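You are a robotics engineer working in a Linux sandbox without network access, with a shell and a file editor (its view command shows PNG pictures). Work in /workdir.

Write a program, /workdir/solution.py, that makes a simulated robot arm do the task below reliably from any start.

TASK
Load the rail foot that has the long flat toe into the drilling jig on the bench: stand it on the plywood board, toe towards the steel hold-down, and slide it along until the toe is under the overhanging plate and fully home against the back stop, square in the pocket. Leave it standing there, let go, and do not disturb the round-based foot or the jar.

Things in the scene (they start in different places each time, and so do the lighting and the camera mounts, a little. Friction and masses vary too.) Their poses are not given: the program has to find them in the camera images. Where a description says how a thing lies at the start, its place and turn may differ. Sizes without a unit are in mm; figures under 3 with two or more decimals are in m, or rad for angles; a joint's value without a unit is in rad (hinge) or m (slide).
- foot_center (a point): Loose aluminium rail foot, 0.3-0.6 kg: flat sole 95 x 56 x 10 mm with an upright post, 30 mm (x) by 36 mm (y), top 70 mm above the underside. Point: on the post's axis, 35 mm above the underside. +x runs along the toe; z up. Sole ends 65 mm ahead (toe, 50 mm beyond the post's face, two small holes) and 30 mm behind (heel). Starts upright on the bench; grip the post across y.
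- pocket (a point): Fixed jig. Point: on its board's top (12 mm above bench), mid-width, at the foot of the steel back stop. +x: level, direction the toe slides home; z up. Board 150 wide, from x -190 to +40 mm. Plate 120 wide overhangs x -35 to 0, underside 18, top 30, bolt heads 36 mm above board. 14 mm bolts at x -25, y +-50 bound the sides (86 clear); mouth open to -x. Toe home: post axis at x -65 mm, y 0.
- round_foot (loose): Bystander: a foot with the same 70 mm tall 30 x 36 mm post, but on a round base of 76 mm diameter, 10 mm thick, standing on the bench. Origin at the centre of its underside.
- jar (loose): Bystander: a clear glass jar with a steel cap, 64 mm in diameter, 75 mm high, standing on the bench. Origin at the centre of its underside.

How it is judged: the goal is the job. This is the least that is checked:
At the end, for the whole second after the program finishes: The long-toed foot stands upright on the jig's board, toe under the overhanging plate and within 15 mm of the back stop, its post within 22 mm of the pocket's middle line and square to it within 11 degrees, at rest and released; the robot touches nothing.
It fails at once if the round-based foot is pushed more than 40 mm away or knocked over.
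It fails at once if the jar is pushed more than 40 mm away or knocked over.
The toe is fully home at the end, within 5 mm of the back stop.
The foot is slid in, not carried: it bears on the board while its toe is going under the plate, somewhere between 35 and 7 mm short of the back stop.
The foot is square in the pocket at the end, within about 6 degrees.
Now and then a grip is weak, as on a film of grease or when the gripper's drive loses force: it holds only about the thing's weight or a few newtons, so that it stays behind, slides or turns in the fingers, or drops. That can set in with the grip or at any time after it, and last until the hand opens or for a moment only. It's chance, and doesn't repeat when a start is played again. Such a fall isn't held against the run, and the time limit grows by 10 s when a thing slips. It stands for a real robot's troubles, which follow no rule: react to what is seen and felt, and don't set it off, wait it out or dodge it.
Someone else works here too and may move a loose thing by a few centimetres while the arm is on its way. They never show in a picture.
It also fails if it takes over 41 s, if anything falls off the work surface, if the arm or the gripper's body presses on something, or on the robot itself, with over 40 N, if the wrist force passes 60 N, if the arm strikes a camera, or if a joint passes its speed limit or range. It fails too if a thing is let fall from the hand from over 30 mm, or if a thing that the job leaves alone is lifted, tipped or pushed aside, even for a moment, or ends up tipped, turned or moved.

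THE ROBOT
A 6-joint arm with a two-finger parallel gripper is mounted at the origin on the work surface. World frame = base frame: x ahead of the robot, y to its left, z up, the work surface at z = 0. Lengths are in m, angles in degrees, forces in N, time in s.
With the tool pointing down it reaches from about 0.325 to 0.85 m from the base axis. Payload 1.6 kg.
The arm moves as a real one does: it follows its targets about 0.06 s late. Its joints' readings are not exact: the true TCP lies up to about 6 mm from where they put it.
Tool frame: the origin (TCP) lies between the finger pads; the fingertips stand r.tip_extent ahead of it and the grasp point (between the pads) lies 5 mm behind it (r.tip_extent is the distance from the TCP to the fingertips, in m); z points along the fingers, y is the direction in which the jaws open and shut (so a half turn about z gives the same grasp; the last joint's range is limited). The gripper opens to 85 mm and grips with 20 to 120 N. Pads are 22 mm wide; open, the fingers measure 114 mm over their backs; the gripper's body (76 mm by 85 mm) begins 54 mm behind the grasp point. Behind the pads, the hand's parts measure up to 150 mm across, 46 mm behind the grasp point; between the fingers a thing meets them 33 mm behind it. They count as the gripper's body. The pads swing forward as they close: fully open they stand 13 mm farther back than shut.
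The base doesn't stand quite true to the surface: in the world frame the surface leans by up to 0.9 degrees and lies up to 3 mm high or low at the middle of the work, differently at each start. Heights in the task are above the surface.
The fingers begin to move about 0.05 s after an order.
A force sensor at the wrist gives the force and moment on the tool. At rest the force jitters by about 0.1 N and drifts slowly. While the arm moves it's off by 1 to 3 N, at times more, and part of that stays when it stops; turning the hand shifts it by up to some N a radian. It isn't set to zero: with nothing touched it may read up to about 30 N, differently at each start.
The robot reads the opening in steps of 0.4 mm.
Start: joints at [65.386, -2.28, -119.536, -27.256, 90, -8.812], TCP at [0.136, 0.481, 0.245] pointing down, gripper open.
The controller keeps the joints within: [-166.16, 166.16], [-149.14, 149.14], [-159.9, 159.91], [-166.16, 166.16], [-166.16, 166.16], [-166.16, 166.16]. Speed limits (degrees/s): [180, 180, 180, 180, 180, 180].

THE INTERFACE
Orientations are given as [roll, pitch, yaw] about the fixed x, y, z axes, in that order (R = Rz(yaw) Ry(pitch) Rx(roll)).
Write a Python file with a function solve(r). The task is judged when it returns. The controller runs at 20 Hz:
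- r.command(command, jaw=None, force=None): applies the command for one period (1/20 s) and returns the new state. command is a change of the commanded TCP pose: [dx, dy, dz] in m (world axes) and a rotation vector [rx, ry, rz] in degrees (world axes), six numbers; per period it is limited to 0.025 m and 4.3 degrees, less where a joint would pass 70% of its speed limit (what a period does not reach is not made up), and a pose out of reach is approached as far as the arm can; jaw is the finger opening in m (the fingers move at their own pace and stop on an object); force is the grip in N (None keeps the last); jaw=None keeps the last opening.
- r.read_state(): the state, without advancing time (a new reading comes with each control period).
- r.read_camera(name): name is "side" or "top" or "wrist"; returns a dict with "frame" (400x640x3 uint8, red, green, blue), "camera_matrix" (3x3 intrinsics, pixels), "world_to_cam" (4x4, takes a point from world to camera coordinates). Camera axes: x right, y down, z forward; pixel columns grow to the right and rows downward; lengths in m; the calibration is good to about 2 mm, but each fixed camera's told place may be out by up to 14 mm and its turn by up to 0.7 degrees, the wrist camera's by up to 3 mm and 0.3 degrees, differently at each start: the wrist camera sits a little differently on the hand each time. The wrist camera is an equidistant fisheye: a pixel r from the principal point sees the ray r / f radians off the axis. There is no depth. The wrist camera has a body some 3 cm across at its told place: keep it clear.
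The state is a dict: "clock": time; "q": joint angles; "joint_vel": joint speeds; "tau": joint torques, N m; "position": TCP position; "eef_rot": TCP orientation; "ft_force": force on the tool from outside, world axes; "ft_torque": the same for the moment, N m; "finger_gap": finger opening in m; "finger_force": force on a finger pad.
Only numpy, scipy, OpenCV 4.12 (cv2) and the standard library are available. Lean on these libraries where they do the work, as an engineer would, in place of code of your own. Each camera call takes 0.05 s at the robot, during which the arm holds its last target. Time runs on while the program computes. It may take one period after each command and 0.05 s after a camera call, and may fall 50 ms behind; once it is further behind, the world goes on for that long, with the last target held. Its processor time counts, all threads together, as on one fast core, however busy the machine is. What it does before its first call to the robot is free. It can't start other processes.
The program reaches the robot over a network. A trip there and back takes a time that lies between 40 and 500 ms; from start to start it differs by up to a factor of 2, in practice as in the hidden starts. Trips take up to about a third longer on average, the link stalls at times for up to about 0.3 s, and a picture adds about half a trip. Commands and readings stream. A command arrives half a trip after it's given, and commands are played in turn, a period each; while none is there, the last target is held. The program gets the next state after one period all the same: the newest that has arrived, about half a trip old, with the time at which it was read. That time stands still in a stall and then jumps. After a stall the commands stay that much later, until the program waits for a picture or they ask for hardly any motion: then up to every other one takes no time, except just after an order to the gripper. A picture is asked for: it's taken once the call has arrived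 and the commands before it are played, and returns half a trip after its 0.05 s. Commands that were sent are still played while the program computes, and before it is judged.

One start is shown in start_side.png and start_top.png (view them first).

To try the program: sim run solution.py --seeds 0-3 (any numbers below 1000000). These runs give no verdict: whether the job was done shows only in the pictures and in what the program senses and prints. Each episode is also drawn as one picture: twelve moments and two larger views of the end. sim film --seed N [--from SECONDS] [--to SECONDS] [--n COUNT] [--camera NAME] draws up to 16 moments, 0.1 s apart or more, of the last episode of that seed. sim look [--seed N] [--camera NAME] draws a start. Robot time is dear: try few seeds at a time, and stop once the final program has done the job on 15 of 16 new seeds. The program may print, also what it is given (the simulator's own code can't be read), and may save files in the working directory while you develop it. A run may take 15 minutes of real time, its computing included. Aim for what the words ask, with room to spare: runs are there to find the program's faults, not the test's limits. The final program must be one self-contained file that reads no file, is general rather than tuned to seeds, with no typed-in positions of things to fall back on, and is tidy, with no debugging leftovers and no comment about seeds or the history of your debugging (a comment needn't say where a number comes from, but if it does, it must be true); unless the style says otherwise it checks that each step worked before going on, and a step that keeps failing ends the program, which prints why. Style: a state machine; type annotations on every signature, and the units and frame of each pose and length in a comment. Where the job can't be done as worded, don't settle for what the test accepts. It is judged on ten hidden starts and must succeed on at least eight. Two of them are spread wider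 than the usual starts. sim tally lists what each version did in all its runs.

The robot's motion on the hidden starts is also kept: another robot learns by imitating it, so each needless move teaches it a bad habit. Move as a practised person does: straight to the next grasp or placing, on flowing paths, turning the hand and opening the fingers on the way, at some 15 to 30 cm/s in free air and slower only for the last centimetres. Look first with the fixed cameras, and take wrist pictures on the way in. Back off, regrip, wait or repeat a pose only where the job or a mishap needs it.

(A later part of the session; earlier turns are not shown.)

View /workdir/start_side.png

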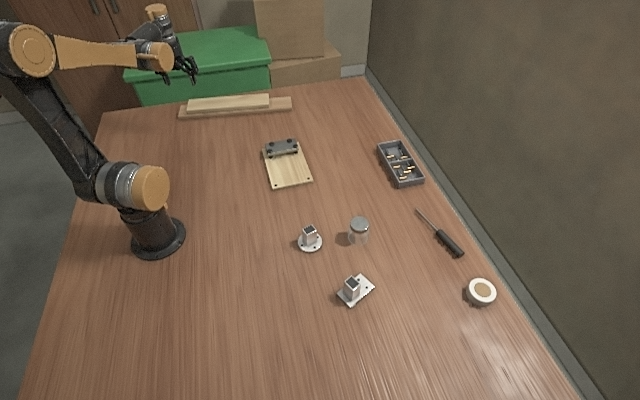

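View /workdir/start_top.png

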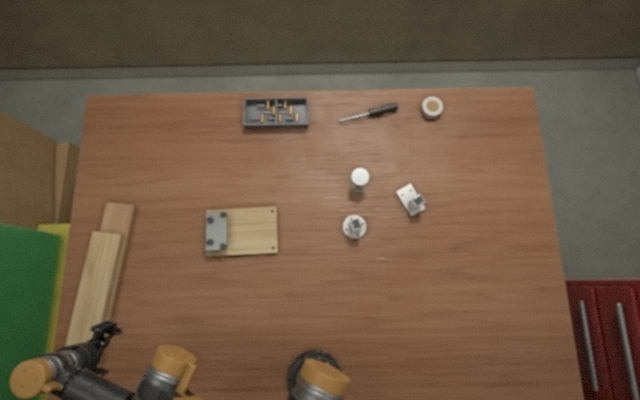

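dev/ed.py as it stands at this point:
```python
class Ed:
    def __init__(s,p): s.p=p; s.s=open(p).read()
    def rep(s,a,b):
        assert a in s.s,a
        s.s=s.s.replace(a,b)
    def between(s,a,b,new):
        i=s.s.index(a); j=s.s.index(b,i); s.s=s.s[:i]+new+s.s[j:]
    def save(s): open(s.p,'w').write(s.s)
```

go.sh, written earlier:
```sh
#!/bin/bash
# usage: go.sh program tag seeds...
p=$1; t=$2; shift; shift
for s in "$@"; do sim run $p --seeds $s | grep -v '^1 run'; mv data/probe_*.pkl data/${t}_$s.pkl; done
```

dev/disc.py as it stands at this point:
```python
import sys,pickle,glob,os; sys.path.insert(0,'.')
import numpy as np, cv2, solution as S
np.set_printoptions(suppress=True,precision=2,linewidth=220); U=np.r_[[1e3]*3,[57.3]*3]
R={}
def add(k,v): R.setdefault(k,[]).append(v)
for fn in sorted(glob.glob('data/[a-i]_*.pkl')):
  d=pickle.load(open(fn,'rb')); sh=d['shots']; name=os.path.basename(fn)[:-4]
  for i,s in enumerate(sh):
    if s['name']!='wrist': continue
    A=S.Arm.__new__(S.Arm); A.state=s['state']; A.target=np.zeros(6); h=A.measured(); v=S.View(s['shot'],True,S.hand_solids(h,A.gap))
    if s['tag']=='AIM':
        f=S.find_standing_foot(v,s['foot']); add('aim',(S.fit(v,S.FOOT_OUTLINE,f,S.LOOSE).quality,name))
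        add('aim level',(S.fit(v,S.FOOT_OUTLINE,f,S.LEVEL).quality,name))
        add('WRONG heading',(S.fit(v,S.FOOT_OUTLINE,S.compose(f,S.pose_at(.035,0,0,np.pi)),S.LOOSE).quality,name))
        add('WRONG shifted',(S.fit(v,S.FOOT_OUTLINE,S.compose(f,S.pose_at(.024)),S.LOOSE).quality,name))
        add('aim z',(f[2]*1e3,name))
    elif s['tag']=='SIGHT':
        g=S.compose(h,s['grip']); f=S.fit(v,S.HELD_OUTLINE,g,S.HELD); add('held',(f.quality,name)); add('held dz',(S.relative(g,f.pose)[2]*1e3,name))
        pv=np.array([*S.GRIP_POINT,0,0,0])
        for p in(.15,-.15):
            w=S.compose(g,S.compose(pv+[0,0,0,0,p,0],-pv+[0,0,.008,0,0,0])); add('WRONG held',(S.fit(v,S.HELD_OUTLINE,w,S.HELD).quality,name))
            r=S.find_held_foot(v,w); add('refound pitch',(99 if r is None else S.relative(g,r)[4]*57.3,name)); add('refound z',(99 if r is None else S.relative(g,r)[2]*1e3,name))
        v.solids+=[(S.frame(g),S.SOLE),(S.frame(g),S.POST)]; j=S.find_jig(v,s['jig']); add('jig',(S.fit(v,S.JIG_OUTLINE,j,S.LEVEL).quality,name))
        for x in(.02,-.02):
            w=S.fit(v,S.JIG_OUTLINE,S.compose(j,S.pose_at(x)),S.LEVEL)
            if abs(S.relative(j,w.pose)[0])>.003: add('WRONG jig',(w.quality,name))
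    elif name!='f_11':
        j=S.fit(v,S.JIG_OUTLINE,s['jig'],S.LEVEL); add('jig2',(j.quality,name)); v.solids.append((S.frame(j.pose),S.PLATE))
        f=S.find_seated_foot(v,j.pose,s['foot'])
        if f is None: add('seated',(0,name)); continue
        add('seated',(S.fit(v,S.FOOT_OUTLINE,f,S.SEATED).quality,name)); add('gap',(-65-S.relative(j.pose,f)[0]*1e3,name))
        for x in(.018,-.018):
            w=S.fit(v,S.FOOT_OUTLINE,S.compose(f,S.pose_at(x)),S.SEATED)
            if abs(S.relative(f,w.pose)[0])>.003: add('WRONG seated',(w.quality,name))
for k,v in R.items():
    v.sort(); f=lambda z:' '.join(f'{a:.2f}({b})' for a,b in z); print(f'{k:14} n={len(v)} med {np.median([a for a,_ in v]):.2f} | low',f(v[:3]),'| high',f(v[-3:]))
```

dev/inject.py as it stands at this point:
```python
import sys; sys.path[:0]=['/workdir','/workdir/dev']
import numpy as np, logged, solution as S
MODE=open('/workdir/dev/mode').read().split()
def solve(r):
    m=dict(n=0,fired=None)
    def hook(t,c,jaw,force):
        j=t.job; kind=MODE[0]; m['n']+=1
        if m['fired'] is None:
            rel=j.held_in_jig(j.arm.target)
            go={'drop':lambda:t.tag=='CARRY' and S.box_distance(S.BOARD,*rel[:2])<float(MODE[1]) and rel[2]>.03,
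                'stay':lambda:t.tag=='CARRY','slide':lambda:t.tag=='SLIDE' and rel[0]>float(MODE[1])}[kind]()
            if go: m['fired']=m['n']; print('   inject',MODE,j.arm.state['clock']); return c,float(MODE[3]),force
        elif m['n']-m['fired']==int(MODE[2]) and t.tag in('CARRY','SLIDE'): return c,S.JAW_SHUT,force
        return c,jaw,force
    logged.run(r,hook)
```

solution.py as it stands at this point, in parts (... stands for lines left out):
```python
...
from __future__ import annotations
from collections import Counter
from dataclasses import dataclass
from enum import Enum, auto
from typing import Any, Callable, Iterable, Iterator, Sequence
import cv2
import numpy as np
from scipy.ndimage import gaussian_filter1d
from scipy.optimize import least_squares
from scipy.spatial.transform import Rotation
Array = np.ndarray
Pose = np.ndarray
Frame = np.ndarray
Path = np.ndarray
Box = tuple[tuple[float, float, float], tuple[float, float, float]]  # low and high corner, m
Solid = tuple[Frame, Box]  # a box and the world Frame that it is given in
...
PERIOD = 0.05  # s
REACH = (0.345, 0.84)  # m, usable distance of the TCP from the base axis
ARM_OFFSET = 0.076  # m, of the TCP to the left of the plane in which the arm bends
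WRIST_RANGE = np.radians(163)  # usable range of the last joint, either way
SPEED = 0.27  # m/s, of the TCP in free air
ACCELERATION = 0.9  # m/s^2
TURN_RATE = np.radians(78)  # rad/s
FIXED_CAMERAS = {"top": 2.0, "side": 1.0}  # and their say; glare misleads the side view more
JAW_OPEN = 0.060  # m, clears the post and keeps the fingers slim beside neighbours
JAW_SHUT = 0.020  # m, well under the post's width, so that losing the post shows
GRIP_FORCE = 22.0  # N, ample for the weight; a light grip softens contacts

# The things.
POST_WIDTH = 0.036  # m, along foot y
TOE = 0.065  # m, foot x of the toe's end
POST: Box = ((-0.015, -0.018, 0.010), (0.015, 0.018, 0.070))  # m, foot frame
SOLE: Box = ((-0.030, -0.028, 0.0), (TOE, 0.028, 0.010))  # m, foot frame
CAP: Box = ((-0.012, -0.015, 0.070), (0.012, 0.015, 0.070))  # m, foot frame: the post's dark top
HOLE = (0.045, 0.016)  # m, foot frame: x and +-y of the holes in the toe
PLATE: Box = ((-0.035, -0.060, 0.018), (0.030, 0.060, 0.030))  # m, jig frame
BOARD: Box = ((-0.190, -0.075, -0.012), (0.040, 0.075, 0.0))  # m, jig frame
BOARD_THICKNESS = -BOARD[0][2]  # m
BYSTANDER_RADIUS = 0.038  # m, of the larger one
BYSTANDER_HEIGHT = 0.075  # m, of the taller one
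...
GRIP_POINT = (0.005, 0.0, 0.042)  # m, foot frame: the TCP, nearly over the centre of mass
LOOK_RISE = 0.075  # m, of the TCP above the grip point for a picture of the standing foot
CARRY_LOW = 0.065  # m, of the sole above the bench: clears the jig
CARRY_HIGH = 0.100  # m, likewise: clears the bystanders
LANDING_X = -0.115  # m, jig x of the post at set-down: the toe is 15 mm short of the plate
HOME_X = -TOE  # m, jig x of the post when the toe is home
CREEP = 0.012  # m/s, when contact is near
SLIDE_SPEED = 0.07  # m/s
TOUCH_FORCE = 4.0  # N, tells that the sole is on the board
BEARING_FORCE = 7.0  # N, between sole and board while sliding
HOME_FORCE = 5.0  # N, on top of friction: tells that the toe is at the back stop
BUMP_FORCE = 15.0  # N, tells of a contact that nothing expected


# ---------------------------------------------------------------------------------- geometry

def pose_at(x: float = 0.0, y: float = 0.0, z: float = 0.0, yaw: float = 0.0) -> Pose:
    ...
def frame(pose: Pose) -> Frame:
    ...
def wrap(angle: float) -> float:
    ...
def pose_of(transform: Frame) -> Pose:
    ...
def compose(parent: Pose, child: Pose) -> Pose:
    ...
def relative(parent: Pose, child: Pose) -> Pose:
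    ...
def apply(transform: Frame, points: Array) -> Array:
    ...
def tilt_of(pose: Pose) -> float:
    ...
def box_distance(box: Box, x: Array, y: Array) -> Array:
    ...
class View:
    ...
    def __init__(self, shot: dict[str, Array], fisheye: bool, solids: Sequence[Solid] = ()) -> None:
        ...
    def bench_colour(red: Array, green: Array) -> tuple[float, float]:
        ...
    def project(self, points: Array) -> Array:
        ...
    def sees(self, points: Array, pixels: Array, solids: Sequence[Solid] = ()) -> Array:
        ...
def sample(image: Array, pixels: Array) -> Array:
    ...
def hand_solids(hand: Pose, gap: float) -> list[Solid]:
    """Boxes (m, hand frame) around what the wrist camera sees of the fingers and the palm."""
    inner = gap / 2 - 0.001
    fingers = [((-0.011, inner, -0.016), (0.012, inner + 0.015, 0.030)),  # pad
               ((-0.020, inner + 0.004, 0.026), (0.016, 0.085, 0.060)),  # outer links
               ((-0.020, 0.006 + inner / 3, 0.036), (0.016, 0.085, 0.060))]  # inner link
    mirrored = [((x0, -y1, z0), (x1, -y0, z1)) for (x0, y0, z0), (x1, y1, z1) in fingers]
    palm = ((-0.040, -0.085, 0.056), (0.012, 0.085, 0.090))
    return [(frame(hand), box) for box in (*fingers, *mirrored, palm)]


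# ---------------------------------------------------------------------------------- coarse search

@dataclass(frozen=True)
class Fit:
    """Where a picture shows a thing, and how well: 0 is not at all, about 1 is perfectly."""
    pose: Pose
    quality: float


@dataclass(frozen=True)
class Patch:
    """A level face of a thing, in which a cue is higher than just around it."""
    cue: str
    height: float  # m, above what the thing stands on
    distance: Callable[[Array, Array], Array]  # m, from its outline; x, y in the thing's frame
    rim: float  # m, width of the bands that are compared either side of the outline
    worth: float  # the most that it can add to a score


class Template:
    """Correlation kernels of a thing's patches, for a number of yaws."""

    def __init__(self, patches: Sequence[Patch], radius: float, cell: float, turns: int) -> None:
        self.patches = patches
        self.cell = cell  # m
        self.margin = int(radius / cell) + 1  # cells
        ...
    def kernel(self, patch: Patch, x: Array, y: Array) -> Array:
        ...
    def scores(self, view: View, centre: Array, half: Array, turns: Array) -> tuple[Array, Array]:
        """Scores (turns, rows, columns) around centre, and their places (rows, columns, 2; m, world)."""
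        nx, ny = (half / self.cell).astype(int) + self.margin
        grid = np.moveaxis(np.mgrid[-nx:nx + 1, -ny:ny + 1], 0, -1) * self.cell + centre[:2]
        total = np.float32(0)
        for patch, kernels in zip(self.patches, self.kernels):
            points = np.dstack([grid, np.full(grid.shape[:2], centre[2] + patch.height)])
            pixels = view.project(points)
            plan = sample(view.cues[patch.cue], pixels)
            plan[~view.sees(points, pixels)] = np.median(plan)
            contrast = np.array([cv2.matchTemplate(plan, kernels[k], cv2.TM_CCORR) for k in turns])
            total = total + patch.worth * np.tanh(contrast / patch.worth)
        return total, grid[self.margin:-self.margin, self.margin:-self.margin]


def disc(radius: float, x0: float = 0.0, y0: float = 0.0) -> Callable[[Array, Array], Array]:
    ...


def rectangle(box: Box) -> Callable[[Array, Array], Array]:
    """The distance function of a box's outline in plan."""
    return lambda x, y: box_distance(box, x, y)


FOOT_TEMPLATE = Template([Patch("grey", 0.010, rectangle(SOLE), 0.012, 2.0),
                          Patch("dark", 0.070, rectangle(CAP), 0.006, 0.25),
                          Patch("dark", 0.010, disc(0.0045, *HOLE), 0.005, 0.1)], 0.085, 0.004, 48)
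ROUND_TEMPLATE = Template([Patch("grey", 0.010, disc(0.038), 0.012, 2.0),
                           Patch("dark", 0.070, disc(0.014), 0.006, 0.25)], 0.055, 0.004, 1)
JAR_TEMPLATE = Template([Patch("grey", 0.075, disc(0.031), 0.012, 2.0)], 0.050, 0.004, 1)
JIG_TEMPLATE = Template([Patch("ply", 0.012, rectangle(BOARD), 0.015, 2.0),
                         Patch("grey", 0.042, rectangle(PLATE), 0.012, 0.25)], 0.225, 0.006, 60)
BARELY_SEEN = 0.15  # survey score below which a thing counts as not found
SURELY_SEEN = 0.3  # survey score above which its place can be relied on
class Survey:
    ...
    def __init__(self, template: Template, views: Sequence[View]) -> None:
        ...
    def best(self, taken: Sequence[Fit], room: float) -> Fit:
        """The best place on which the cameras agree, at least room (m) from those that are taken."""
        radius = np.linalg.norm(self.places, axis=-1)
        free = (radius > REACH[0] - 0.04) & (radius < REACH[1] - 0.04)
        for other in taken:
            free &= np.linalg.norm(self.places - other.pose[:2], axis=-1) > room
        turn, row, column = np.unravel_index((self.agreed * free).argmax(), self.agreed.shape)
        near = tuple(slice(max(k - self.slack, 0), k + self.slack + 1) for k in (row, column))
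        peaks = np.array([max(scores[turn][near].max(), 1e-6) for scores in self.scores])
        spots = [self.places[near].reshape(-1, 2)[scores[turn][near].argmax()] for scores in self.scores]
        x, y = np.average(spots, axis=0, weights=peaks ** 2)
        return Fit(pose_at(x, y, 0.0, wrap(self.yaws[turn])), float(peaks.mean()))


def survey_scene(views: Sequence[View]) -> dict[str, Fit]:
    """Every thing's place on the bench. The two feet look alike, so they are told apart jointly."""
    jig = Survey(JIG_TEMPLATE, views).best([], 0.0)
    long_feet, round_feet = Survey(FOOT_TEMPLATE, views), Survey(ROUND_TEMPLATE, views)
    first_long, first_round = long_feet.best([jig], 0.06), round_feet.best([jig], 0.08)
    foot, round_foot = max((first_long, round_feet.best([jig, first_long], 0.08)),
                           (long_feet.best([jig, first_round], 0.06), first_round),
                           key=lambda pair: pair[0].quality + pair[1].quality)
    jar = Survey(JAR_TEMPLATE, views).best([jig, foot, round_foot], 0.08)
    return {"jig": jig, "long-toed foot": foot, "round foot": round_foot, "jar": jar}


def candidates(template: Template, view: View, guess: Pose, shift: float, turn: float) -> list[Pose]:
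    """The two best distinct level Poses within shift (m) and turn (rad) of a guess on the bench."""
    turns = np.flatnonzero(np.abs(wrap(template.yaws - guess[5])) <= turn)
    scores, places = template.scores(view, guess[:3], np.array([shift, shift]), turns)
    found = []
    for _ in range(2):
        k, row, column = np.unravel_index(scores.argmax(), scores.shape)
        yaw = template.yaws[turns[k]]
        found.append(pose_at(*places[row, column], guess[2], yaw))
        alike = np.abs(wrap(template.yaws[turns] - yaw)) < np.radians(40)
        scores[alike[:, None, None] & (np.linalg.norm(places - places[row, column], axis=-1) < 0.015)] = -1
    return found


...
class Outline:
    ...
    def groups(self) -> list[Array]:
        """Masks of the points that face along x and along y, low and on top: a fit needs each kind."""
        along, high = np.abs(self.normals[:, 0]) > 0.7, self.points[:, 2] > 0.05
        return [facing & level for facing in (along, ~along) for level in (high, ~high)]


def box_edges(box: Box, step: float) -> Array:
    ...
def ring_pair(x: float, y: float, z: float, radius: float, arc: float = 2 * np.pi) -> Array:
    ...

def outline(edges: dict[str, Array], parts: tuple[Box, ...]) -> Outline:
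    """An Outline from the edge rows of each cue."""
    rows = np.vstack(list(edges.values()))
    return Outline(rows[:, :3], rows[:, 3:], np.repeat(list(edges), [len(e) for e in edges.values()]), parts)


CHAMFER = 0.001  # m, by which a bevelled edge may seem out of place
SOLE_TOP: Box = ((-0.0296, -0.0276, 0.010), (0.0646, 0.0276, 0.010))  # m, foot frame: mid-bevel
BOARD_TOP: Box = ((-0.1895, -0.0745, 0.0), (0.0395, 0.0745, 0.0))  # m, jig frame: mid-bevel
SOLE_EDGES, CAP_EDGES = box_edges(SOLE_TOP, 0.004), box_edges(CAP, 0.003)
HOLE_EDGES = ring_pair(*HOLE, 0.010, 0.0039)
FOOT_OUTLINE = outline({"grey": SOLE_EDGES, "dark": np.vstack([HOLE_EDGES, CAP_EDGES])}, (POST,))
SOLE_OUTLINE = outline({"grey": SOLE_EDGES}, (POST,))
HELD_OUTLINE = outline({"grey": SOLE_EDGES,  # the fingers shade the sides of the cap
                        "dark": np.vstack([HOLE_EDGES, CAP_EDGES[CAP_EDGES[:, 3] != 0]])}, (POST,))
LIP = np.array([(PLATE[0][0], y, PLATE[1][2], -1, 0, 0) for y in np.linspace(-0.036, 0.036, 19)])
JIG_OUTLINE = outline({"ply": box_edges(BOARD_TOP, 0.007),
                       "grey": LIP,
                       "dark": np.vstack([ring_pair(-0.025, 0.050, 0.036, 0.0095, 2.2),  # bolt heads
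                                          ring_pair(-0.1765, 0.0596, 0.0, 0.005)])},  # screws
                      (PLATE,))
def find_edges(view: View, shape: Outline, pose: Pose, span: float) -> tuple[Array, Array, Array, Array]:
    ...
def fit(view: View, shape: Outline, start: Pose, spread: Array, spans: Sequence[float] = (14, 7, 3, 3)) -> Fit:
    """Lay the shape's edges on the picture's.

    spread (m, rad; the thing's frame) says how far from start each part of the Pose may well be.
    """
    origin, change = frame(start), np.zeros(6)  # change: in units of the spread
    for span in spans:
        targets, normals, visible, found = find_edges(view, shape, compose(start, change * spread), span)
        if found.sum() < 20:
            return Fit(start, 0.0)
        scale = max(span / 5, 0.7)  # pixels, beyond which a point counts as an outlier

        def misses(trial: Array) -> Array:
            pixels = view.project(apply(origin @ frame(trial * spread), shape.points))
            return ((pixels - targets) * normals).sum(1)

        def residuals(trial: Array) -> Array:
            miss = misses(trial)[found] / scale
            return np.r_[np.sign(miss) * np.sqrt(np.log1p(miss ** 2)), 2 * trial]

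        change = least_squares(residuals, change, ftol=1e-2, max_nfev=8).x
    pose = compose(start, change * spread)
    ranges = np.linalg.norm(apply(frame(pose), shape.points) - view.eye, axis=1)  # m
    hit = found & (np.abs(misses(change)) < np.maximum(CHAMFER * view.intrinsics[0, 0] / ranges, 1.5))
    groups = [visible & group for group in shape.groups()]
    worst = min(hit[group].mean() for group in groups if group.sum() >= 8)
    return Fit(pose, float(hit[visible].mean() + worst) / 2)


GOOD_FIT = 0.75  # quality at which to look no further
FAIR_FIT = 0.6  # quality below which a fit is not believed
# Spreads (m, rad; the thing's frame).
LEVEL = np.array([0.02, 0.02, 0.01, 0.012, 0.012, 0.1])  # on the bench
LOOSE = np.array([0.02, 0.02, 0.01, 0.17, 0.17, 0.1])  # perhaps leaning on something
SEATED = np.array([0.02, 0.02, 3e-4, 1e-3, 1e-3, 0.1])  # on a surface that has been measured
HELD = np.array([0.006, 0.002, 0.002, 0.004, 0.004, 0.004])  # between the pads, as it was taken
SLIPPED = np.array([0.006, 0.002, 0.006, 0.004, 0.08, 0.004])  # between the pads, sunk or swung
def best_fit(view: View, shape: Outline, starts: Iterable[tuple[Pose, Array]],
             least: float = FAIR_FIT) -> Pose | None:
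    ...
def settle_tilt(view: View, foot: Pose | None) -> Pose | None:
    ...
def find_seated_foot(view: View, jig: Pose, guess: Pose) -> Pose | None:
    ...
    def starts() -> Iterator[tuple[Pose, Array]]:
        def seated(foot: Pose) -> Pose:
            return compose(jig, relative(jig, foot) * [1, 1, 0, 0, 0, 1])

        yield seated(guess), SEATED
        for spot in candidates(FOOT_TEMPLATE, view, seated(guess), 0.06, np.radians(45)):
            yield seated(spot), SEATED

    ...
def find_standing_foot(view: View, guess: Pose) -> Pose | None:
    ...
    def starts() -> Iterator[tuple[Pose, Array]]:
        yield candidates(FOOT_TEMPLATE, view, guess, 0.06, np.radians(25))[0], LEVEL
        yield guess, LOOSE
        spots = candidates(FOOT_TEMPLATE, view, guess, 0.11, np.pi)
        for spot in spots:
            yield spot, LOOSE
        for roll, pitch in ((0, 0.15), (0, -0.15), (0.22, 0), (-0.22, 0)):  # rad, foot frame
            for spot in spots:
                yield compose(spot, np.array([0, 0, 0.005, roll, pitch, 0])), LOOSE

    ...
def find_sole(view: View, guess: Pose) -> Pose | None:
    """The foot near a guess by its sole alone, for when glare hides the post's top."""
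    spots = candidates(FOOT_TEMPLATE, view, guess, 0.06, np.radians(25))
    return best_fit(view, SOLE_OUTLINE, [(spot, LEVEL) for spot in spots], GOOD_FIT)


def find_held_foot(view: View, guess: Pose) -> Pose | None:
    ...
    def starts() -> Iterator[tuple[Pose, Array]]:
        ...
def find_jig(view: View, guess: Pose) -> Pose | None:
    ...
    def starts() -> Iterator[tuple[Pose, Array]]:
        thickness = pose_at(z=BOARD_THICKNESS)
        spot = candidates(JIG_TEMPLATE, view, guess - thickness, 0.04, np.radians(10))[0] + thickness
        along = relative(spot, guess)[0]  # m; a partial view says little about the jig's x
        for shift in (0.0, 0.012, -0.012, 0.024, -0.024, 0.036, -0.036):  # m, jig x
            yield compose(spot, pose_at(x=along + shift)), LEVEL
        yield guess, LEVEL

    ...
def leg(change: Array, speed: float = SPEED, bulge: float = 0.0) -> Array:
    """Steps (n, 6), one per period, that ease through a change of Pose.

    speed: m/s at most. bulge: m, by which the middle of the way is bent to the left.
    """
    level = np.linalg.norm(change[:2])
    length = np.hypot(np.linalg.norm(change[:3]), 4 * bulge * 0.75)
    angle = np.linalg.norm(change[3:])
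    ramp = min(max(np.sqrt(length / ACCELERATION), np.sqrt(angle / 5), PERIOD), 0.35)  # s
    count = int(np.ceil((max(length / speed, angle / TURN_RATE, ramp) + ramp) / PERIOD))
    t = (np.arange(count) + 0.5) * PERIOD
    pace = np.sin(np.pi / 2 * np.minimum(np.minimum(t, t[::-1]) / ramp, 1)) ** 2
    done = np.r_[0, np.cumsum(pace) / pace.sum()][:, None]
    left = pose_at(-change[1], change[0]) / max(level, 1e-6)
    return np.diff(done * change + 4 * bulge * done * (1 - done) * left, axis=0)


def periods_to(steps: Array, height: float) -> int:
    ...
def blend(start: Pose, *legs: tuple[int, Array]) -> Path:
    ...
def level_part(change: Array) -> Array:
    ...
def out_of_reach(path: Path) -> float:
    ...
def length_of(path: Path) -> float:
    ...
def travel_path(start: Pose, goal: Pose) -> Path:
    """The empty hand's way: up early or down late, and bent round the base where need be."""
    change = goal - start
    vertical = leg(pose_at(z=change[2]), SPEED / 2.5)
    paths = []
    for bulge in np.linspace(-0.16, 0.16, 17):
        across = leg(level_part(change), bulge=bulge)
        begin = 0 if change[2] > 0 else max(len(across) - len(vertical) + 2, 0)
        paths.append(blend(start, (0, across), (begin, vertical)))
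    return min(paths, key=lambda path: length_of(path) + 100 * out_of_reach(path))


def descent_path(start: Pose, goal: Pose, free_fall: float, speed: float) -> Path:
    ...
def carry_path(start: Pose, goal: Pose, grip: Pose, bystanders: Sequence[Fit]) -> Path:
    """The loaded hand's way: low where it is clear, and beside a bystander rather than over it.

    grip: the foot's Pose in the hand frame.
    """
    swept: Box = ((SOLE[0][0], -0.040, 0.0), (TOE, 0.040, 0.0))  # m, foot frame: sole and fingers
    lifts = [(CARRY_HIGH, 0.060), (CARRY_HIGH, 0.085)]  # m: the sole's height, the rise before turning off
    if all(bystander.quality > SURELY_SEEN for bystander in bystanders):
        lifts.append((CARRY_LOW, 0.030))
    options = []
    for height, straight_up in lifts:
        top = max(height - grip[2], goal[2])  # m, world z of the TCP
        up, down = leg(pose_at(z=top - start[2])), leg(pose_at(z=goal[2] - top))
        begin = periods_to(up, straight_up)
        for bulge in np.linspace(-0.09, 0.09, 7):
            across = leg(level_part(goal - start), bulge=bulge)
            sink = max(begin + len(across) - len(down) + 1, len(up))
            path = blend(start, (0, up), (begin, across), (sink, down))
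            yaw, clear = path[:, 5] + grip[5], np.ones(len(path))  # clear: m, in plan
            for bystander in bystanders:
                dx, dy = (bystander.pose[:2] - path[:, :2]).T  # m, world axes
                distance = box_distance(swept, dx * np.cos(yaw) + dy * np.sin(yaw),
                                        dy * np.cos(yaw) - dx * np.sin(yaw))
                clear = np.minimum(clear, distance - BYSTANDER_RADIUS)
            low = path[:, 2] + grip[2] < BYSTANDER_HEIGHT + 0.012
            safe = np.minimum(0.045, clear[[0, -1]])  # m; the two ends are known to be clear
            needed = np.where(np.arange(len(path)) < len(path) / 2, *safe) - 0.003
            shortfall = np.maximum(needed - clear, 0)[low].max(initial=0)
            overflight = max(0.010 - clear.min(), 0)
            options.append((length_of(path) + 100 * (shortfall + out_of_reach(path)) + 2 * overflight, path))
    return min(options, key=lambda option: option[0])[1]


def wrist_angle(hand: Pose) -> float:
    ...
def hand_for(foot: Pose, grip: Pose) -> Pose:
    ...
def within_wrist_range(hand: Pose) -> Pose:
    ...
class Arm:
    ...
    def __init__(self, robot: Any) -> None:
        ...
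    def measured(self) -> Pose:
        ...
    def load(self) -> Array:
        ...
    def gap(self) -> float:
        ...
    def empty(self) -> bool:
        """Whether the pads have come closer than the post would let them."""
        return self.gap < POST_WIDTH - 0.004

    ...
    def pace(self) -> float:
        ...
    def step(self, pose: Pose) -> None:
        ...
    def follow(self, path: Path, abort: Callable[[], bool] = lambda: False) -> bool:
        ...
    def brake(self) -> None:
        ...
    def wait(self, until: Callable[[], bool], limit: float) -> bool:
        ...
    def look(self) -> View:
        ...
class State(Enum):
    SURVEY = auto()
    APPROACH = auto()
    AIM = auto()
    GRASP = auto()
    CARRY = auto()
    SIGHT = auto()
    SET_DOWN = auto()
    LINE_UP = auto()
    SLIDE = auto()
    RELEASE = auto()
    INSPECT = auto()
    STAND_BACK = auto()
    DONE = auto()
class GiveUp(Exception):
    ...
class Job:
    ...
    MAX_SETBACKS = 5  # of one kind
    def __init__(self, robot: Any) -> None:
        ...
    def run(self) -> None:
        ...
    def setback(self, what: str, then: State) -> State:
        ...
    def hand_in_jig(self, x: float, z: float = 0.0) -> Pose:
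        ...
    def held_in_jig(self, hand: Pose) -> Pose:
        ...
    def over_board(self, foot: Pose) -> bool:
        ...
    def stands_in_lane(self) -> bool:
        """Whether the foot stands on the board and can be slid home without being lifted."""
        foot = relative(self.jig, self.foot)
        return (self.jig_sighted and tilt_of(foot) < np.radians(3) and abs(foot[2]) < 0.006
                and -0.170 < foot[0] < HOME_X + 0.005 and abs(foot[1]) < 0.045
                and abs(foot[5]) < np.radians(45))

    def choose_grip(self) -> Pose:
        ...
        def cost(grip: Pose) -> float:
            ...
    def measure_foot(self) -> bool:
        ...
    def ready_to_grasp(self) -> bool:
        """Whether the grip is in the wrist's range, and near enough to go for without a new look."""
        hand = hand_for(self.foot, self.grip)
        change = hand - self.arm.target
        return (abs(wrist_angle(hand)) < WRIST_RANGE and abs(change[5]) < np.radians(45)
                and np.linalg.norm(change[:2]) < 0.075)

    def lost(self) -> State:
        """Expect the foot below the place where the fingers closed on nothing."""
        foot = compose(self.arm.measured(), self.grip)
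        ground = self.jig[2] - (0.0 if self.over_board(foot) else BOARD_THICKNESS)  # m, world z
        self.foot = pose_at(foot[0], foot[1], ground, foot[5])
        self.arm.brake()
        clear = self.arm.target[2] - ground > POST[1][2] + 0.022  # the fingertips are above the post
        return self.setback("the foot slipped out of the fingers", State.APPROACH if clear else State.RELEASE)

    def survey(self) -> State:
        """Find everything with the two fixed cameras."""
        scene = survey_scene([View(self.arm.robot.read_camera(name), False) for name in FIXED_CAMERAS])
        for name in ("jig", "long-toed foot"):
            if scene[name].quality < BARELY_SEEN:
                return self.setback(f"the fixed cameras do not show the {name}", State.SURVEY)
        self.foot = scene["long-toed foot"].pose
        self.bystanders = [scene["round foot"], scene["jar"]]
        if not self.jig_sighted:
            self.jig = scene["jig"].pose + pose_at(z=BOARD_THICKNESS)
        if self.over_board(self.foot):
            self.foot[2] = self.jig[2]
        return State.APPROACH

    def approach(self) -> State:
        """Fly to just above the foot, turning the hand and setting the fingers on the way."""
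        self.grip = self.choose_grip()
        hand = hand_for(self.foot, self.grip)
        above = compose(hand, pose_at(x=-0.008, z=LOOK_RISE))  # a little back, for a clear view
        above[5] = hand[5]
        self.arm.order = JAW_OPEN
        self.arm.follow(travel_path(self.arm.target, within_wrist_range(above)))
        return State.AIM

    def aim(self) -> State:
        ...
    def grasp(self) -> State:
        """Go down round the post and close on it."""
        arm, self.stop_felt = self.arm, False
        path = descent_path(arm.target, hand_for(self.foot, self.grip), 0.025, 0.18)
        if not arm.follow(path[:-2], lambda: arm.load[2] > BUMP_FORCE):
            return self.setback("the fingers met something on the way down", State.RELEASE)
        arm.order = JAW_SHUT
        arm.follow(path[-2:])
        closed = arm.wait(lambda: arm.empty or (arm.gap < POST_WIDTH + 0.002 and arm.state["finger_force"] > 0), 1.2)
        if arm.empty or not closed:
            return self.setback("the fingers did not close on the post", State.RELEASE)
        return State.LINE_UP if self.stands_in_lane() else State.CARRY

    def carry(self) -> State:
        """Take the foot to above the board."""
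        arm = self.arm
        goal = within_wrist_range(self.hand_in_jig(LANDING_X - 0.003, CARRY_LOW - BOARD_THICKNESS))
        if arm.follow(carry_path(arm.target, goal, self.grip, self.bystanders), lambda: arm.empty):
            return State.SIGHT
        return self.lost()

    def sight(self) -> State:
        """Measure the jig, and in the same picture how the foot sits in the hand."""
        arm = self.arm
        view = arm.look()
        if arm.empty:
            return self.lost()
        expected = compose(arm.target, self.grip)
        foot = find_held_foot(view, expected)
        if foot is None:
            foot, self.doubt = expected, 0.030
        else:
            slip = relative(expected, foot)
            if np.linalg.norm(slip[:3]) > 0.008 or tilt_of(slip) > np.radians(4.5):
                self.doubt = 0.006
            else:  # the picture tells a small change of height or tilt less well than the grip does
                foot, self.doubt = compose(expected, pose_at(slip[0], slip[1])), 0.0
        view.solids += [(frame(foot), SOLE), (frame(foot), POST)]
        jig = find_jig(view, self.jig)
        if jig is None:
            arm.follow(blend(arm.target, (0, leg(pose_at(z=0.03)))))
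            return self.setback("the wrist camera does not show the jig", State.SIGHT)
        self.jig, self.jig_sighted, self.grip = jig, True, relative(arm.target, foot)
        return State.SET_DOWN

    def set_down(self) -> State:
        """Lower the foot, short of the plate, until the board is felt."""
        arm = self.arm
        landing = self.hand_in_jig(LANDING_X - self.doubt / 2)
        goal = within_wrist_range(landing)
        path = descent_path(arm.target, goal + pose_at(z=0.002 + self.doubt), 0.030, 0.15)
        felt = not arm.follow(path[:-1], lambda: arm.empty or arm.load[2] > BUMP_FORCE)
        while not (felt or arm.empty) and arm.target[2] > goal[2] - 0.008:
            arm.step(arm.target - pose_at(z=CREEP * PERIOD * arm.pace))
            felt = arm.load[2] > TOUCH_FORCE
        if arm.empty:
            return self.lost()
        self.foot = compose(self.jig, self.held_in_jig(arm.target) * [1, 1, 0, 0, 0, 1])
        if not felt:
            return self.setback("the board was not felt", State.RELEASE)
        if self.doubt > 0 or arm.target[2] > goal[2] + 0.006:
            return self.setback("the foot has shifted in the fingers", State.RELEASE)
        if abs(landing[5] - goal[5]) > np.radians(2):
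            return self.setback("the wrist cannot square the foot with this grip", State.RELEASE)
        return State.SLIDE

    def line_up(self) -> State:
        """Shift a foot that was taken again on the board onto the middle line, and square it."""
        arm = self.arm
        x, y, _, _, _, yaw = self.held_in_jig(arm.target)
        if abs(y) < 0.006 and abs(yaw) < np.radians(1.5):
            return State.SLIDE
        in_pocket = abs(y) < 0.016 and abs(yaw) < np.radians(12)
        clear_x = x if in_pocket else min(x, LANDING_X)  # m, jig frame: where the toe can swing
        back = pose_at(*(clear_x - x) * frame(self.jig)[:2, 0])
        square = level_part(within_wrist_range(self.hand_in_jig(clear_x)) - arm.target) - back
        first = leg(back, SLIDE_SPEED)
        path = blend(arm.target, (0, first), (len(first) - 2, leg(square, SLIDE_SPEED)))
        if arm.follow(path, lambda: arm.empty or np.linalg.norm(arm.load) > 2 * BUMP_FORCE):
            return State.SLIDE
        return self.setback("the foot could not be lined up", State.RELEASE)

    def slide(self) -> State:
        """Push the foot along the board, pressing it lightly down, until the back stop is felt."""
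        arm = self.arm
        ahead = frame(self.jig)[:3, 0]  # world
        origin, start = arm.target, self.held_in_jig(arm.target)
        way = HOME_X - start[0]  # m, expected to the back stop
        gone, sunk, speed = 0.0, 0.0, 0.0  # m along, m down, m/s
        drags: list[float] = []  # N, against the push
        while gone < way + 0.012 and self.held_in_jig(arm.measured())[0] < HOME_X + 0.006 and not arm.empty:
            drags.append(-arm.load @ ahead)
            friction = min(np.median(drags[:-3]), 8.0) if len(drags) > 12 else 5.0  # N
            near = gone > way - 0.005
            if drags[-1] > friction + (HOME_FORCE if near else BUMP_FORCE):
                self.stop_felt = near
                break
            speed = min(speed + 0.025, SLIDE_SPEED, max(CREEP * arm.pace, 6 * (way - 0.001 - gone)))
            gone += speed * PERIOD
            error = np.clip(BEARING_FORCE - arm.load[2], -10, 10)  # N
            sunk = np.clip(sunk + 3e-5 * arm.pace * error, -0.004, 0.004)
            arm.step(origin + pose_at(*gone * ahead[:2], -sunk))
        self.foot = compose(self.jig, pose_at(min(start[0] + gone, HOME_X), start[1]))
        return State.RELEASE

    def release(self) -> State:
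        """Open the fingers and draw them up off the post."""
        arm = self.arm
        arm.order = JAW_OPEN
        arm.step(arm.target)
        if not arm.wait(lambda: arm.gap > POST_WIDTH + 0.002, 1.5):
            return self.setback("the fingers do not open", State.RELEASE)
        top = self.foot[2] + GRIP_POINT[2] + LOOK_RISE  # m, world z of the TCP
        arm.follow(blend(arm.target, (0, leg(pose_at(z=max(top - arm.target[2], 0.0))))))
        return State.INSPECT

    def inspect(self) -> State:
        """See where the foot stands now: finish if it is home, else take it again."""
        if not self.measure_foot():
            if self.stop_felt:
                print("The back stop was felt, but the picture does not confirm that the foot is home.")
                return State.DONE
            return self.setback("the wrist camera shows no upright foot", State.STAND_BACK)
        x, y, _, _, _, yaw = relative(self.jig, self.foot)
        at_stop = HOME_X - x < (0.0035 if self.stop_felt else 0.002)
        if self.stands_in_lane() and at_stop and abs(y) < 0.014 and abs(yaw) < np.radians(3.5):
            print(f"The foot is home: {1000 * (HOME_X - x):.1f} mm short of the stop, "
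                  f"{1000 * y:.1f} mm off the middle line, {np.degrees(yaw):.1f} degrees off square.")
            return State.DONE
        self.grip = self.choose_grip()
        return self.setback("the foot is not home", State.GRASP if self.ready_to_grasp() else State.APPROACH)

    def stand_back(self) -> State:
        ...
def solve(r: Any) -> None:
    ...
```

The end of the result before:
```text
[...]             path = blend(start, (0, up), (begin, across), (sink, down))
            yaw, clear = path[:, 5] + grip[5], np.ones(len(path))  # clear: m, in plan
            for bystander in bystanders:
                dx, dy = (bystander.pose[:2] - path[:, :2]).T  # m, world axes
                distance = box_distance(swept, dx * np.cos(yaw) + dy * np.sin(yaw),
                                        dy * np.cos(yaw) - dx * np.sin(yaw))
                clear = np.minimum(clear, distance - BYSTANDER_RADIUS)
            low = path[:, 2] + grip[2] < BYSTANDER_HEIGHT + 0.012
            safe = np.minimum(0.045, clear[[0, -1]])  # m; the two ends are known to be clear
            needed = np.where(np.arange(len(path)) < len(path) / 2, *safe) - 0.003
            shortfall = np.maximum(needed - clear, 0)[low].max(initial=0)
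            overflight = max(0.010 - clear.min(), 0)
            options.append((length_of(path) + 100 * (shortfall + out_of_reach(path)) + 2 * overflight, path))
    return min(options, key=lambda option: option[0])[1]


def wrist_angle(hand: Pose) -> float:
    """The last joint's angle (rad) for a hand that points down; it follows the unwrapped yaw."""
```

```bash
cd /workdir; python3 - <<'EOF'
import sys; sys.path.insert(0,'dev')
from ed import Ed
e=Ed('solution.py')
e.rep("worst = min(hit[group].mean() for group in groups if group.sum() >= 8)","worst = min((hit[group].mean() for group in groups if group.sum() >= 8), default=0.0)")
e.between('    jig = Survey(JIG','    return {"jig"','''    room, pocket_room = 0.10, 0.06  # m: between loose things; from a foot's post to the pocket point
    jig = Survey(JIG_TEMPLATE, views).best([], 0.0)
    long_feet, round_feet = Survey(FOOT_TEMPLATE, views), Survey(ROUND_TEMPLATE, views)
    first_long, first_round = long_feet.best([jig], pocket_room), round_feet.best([jig], room)
    foot, round_foot = max((first_long, round_feet.best([jig, first_long], room)),
                           (long_feet.best([jig, first_round], pocket_room), first_round),
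                           key=lambda pair: pair[0].quality + pair[1].quality)
    jar = Survey(JAR_TEMPLATE, views).best([jig, foot, round_foot], room)
''')
e.rep('''"""Every thing's place on the bench. The two feet look alike, so they are told apart jointly."""''','''"""Every thing's world Pose on the bench. The feet look alike, so they are told apart jointly."""''')
e.rep("axis=-1)\n        free = (radius > REACH[0] - 0.04) & (radius < REACH[1] - 0.04)","axis=-1)  # m, from the base axis\n        free = (radius > REACH[0] - 0.04) & (radius < REACH[1] - 0.04)")
e.rep('''        alike = np.abs(wrap(template.yaws[turns] - yaw)) < np.radians(40)
        scores[alike[:, None, None] & (np.linalg.norm(places - places[row, column], axis=-1) < 0.015)] = -1
''','''        alike = np.abs(wrap(template.yaws[turns] - yaw)) < np.radians(40)
        close = np.linalg.norm(places - places[row, column], axis=-1) < 0.015  # m, in plan
        scores[alike[:, None, None] & close] = -1
''')
e.rep('''    """The two best distinct level Poses within shift (m) and turn (rad) of a guess on the bench."""''','''    """The two best distinct level Poses within shift (m) and turn (rad) of a guess, at its height."""''')
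e.rep('''    """Correlation kernels of a thing's patches, for a number of yaws."""''','''    """Correlation kernels of a thing's patches, out to radius (m), for a number of yaws."""''')
e.rep('''        """Scores (turns, rows, columns) around centre, and their places (rows, columns, 2; m, world)."""''','''        """Scores (turns, rows, columns) and their places (rows, columns, 2; m, world).

        centre: m, world, on what the thing stands on. half: m, the window's half size in x and y.
        """''')
e.rep("FOOT_TEMPLATE = Template(","# Lengths in m, in each thing's own frame.\nFOOT_TEMPLATE = Template(")
e.rep("CHAMFER = 0.001  # m, by which a bevelled edge may seem out of place\n","# Lengths in m, in each thing's own frame.\nCHAMFER = 0.001  # m, by which a bevelled edge may seem out of place\n")
e.rep("self.points[:, 2] > 0.05\n","self.points[:, 2] > 0.05  # m, own z\n")
e.rep("GOOD_FIT = 0.75","NEAR, FAR = 0.06, 0.11  # m, in plan: how far from a guess a wrist picture is searched\nGOOD_FIT = 0.75")
e.rep("seated(guess), 0.06,","seated(guess), NEAR,"); e.rep("guess, 0.06, np.radians","guess, NEAR, np.radians"); e.rep("guess, 0.11, np.pi","guess, FAR, np.pi")
e.rep("np.array([0, 0, 0.005, roll, pitch, 0])), LOOSE","np.array([0, 0, 0.005, roll, pitch, 0])), LOOSE  # m, foot z")
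e.rep("guess - thickness, 0.04, np.radians(10))","guess - thickness, 2 * NEAR / 3, np.radians(10))")
e.rep('''    length = np.hypot(np.linalg.norm(change[:3]), 4 * bulge * 0.75)
    angle = np.linalg.norm(change[3:])
    ramp = min(max(np.sqrt(length / ACCELERATION), np.sqrt(angle / 5), PERIOD), 0.35)  # s''','''    length = np.hypot(np.linalg.norm(change[:3]), 3 * bulge)  # m, roughly
    angle = np.linalg.norm(change[3:])  # rad
    ramp = np.clip(np.sqrt(max(length / ACCELERATION, angle / TURN_ACCELERATION)), PERIOD, 0.35)  # s''')
e.rep("    level = np.linalg.norm(change[:2])\n","    level = np.linalg.norm(change[:2])  # m\n")
e.rep("FIXED_CAMERAS = ","TURN_ACCELERATION = 5.0  # rad/s^2\nFIXED_CAMERAS = ")
e.rep("np.linspace(-0.16, 0.16, 17):","np.linspace(-0.16, 0.16, 17):  # m")
e.rep("np.linspace(-0.09, 0.09, 7):","np.linspace(-0.09, 0.09, 7):  # m")
e.rep("BYSTANDER_HEIGHT + 0.012\n","BYSTANDER_HEIGHT + 0.012  # m, world z of the sole\n")
e.rep("*safe) - 0.003\n","*safe) - 0.003  # m\n")
e.rep('''            overflight = max(0.010 - clear.min(), 0)
            options.append((length_of(path) + 100 * (shortfall + out_of_reach(path)) + 2 * overflight, path))
''','''            overflight = max(0.010 - clear.min(), 0)  # m; a foot that slips there would land on it
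            cost = length_of(path) + 2 * overflight + 100 * (shortfall + out_of_reach(path))
            options.append((cost, path))
''')
e.rep("return self.gap < POST_WIDTH - 0.004\n","return self.gap < POST_WIDTH - 0.004  # m\n")
e.rep('''        foot = relative(self.jig, self.foot)
        return (self.jig_sighted''','''        foot = relative(self.jig, self.foot)  # m, rad; jig frame
        return (self.jig_sighted''')
e.rep("        change = hand - self.arm.target\n","        change = hand - self.arm.target  # m, rad; world axes\n")
e.rep("POST[1][2] + 0.022  # the fingertips are above the post","POST[1][2] + 0.022  # m: the fingertips are above the post")
e.rep("z=LOOK_RISE))  # a little back, for a clear view","z=LOOK_RISE))  # m, hand frame: back for a clear view")
e.rep('''        path = descent_path(arm.target, hand_for(self.foot, self.grip), 0.025, 0.18)
''','''        path = descent_path(arm.target, hand_for(self.foot, self.grip), 0.025, 0.18)  # m, m/s
''')
e.rep('''        closed = arm.wait(lambda: arm.empty or (arm.gap < POST_WIDTH + 0.002 and arm.state["finger_force"] > 0), 1.2)
''','''        closed = arm.wait(lambda: arm.empty or (not arm.opened and arm.state["finger_force"] > 0), 1.2)  # s
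''')
e.rep("lambda: arm.gap > POST_WIDTH + 0.002, 1.5):","lambda: arm.opened, 1.5):  # s")
e.rep('''    @property
    def pace(''','''    @property
    def opened(self) -> bool:
        """Whether the pads are farther apart than the post is wide."""
        return self.gap > POST_WIDTH + 0.002  # m

    @property
    def pace(''')
e.rep("self.hand_in_jig(LANDING_X - 0.003, CARRY_LOW","self.hand_in_jig(LANDING_X, CARRY_LOW")
e.rep("            foot, self.doubt = expected, 0.030\n","            foot, self.doubt = expected, 0.030  # m\n")
e.rep("            slip = relative(expected, foot)\n","            slip = relative(expected, foot)  # m, rad; foot frame\n")
e.rep("self.doubt = 0.006\n","self.doubt = 0.006  # m\n")
e.rep("leg(pose_at(z=0.03)))))\n","leg(pose_at(z=0.03)))))  # m up, for a wider view\n")
e.rep("0.002 + self.doubt), 0.030, 0.15)\n","0.002 + self.doubt), 0.030, 0.15)  # m, m/s\n")
e.rep("arm.target[2] > goal[2] - 0.008:\n","arm.target[2] > goal[2] - 0.008:  # m, world z\n")
e.rep("arm.target[2] > goal[2] + 0.006:\n","arm.target[2] > goal[2] + 0.006:  # m, world z\n")
e.rep("yaw = self.held_in_jig(arm.target)\n","yaw = self.held_in_jig(arm.target)  # m, rad; jig frame\n")
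e.rep("yaw = relative(self.jig, self.foot)\n","yaw = relative(self.jig, self.foot)  # m, rad; jig frame\n")
e.rep('''        origin, start = arm.target, self.held_in_jig(arm.target)
''','''        origin, start = arm.target, self.held_in_jig(arm.target)  # hand in world, foot in jig frame
''')
e.rep('''        while gone < way + 0.012 and self.held_in_jig(arm.measured())[0] < HOME_X + 0.006 and not arm.empty:
''','''        while gone < way + 0.012 and not arm.empty:  # m
            if self.held_in_jig(arm.measured())[0] > HOME_X + 0.006:  # m, jig x: the fingers are sliding on
                break
''')
e.rep("near = gone > way - 0.005\n","near = gone > way - 0.005  # m\n")
e.rep('''            speed = min(speed + 0.025, SLIDE_SPEED, max(CREEP * arm.pace, 6 * (way - 0.001 - gone)))
''','''            closing = 6 * (way - 0.001 - gone)  # m/s, dies away 1 mm short of the stop
            speed = min(speed + ACCELERATION / 2 * PERIOD, SLIDE_SPEED, max(closing, CREEP * arm.pace))
''')
e.rep("sunk + 3e-5 * arm.pace * error, -0.004, 0.004)\n","sunk + PRESS_GAIN * arm.pace * error, -0.004, 0.004)  # m\n")
e.rep("HOME_FORCE = ","PRESS_GAIN = 3e-5  # m per period that the hand sinks for each N that the bearing force lacks\nHOME_FORCE = ")
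e.rep("SLIDE_SPEED = 0.07  # m/s","SLIDE_SPEED = 0.08  # m/s")
e.save()
EOF
awk 'length>112' solution.py; python3 - <<'EOF'
import sys,pickle,glob,time; sys.path.insert(0,'.')
import numpy as np, cv2, solution as S
o=[]
for fn in sorted(glob.glob('data/[a-i]_*.pkl')):
    sh=pickle.load(open(fn,'rb'))['shots']; views=[S.View(s['shot'],False) for s in sh[:2]]; sc=S.survey_scene(views)
    b=S.Survey(S.JAR_TEMPLATE,views).best(list(sc.values()),.10); o.append((round(sc['jar'].quality,2),round(b.quality,2),round(sc['round foot'].quality,2)))
print(o)
EOF
cat > dev/odd.py <<'EOF'
import sys; sys.path[:0]=['/workdir','/workdir/dev']
import numpy as np, logged, solution as S
def solve(r):
    n=dict(m=0,s=0)
    mf=S.Job.measure_foot
    def measure(j):
        n['m']+=1
        return mf(j) and n['m']>1
    S.Job.measure_foot=measure
    sd=S.Job.set_down
    def skew(j):
        n['s']+=1
        if n['s']>1: return sd(j)
        jig=j.jig; j.jig=S.compose(jig,S.compose(S.pose_at(-.118,.025,0,-.5),S.pose_at(.115))); sd(j); j.jig=jig
        return S.State.RELEASE
    S.Job.set_down=skew
    logged.run(r)
EOF
dev/go.sh dev/odd.py j 26; echo drop 0.02 1 0.0368 > dev/mode; dev/go.sh dev/inject.py j 25;  echo drop 0.10 4 0.044 > dev/mode; dev/go.sh dev/inject.py j 23
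```

```text
[(0.44, 0.14, 0.56), (0.43, 0.18, 0.66), (0.52, 0.15, 0.74), (0.43, 0.11, 0.48), (0.44, 0.13, 0.69), (0.39, 0.2, 0.63), (0.44, 0.26, 0.62), (0.4, 0.12, 0.7), (0.44, 0.18, 0.62), (0.43, 0.11, 0.51), (0.43, 0.13, 0.62), (0.36, 0.16, 0.61), (0.49, 0.15, 0.61), (0.43, 0.16, 0.59), (0.4, 0.2, 0.62), (0.42, 0.16, 0.65), (0.46, 0.15, 0.69), (0.45, 0.18, 0.61)]
seed 26: ran (23.59 s, 1.16 s of it while the program computed)
  peaks (forces smoothed over 0.04 s; joint_speed as a share of its limit): {'wrist_N': 13.7, 'joint_speed': 0.39}
  printed:
      0.00 SURVEY [ 485.8 -282.4    0.     0.     0.   -37.5] [501.8 164.7  12.    0.    0.  102. ] 
      4.33 APPROACH 
    4.5 s: the wrist camera shows no upright foot
      4.46 AIM [ 487.9 -282.9   -4.2    0.     0.   -37.6] [1.0, 1.0]
      8.02 STAND_BACK 
      8.02 SURVEY [ 485.6 -282.3    0.     0.     0.   -37.5] [501.7 165.2  12.    0.    0.  102. ] 
      12.36 APPROACH 
      12.48 AIM [ 487.8 -283.    -4.4    0.     0.   -37.4] [1.0, 1.0]
      13.48 GRASP 
      16.08 CARRY 
      16.20 SIGHT [ -4.8   0.7 -42.   -0.    0.    0. ] [508.3 167.    5.7  -0.2   0.2 104.2] [0.81, 0.86]
      17.51 SET_DOWN [-119.8   23.4    0.8   -0.4    0.   -28.6] 
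      18.26 RELEASE 
    18.4 s: the foot is not home
      18.40 INSPECT [-120.8   22.    -0.2    0.     0.   -28.9] [0.8, 1.0]
      19.30 GRASP 
      20.00 LINE_UP 
      21.40 SLIDE [-66.7  -1.6   2.2  -0.9   0.   -0.2] 
      22.15 RELEASE 
    The foot is home: 0.9 mm short of the stop, -0.1 mm off the middle line, -0.5 degrees off square.
      22.27 INSPECT [-65.9  -0.1  -0.1   0.   -0.   -0.5] [0.85, 1.0]
seed 26 drawn, picture: /workdir/pics/film_35_26.png
seed 25: ran (14.47 s, 0.59 s of it while the program computed)
  peaks (forces smoothed over 0.04 s; joint_speed as a share of its limit): {'wrist_N': 18.82, 'joint_speed': 0.53}
  printed:
      0.00 SURVEY [ 518. -130.    0.    0.    0.  135.] [506.9 203.9  12.    0.    0.   78. ] 
      3.84 APPROACH 
      3.98 AIM [ 519.  -137.4   -4.5    0.     0.   137.8] [1.0, 1.0]
      5.03 GRASP 
       inject ['drop', '0.02', '1', '0.0368'] 5.9917
      6.59 CARRY 
      6.71 SIGHT [ -4.6   1.8 -55.9  -0.   -0.8   0.1] [510.6 202.6   8.7  -0.1   0.4  78.8] [0.3, 0.94, 0.97]
    9.2 s: the foot has shifted in the fingers
      9.17 SET_DOWN [-117.7   -2.5   -0.2   -0.7   -0.2   -0. ] 
      9.92 RELEASE 
    10.1 s: the foot is not home
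      10.12 INSPECT [-117.4   -2.8   -0.1    0.     0.     0.1] [0.94, 1.0]
      11.07 GRASP 
      11.07 LINE_UP 
      12.27 SLIDE [-66.6  -4.9   2.   -0.4   0.2   0. ] 
      13.02 RELEASE 
    The foot is home: 0.7 mm short of the stop, -2.6 mm off the middle line, -0.2 degrees off square.
      13.15 INSPECT [-65.7  -2.6  -0.1  -0.   -0.   -0.2] [0.98, 0.97]
seed 25 drawn, picture: /workdir/pics/film_36_25.png
seed 23: ran (17.97 s, 0.73 s of it while the program computed)
  peaks (forces smoothed over 0.04 s; joint_speed as a share of its limit): {'wrist_N': 26.2, 'joint_speed': 0.54}; upsets: ['foot was moved 27 mm at 3.6 s']
  printed:
      0.00 SURVEY [ 576.1 -317.     0.     0.     0.  -172.5] [529.7 245.1  12.    0.    0.   60. ] 
      4.56 APPROACH 
      4.70 AIM [ 603.7 -296.9    1.8    0.     0.  -174.5] [1.0, 1.0]
      5.85 GRASP 
       inject ['drop', '0.10', '4', '0.044'] 7.45
    8.2 s: the foot slipped out of the fingers
      8.25 CARRY 
      9.05 APPROACH 
      9.39 AIM [528.9   7.8   4.1   8.2   1.3  94. ] [0.43, 0.29, 0.42, 0.28, 0.4, 0.32, 1.0, 1.0]
      10.69 GRASP 
      11.94 CARRY 
      12.07 SIGHT [   5.7   -1.3  -42.     0.     0.  -180. ] [537.8 257.6  12.2  -0.1   0.1  59.7] [1.0, 0.31, 1.0]
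      13.88 SET_DOWN [-114.5   -1.4   -2.5   -0.3   -0.2    0. ] 
      15.58 SLIDE [-63.4  -1.   -3.   -0.2  -0.1   0. ] 
      16.43 RELEASE 
    The foot is home: 0.1 mm short of the stop, -0.8 mm off the middle line, -0.1 degrees off square.
      16.65 INSPECT [-65.1  -0.8  -0.1  -0.   -0.   -0.1] [0.85, 0.97]
seed 23 drawn, picture: /workdir/pics/film_37_23.png
```

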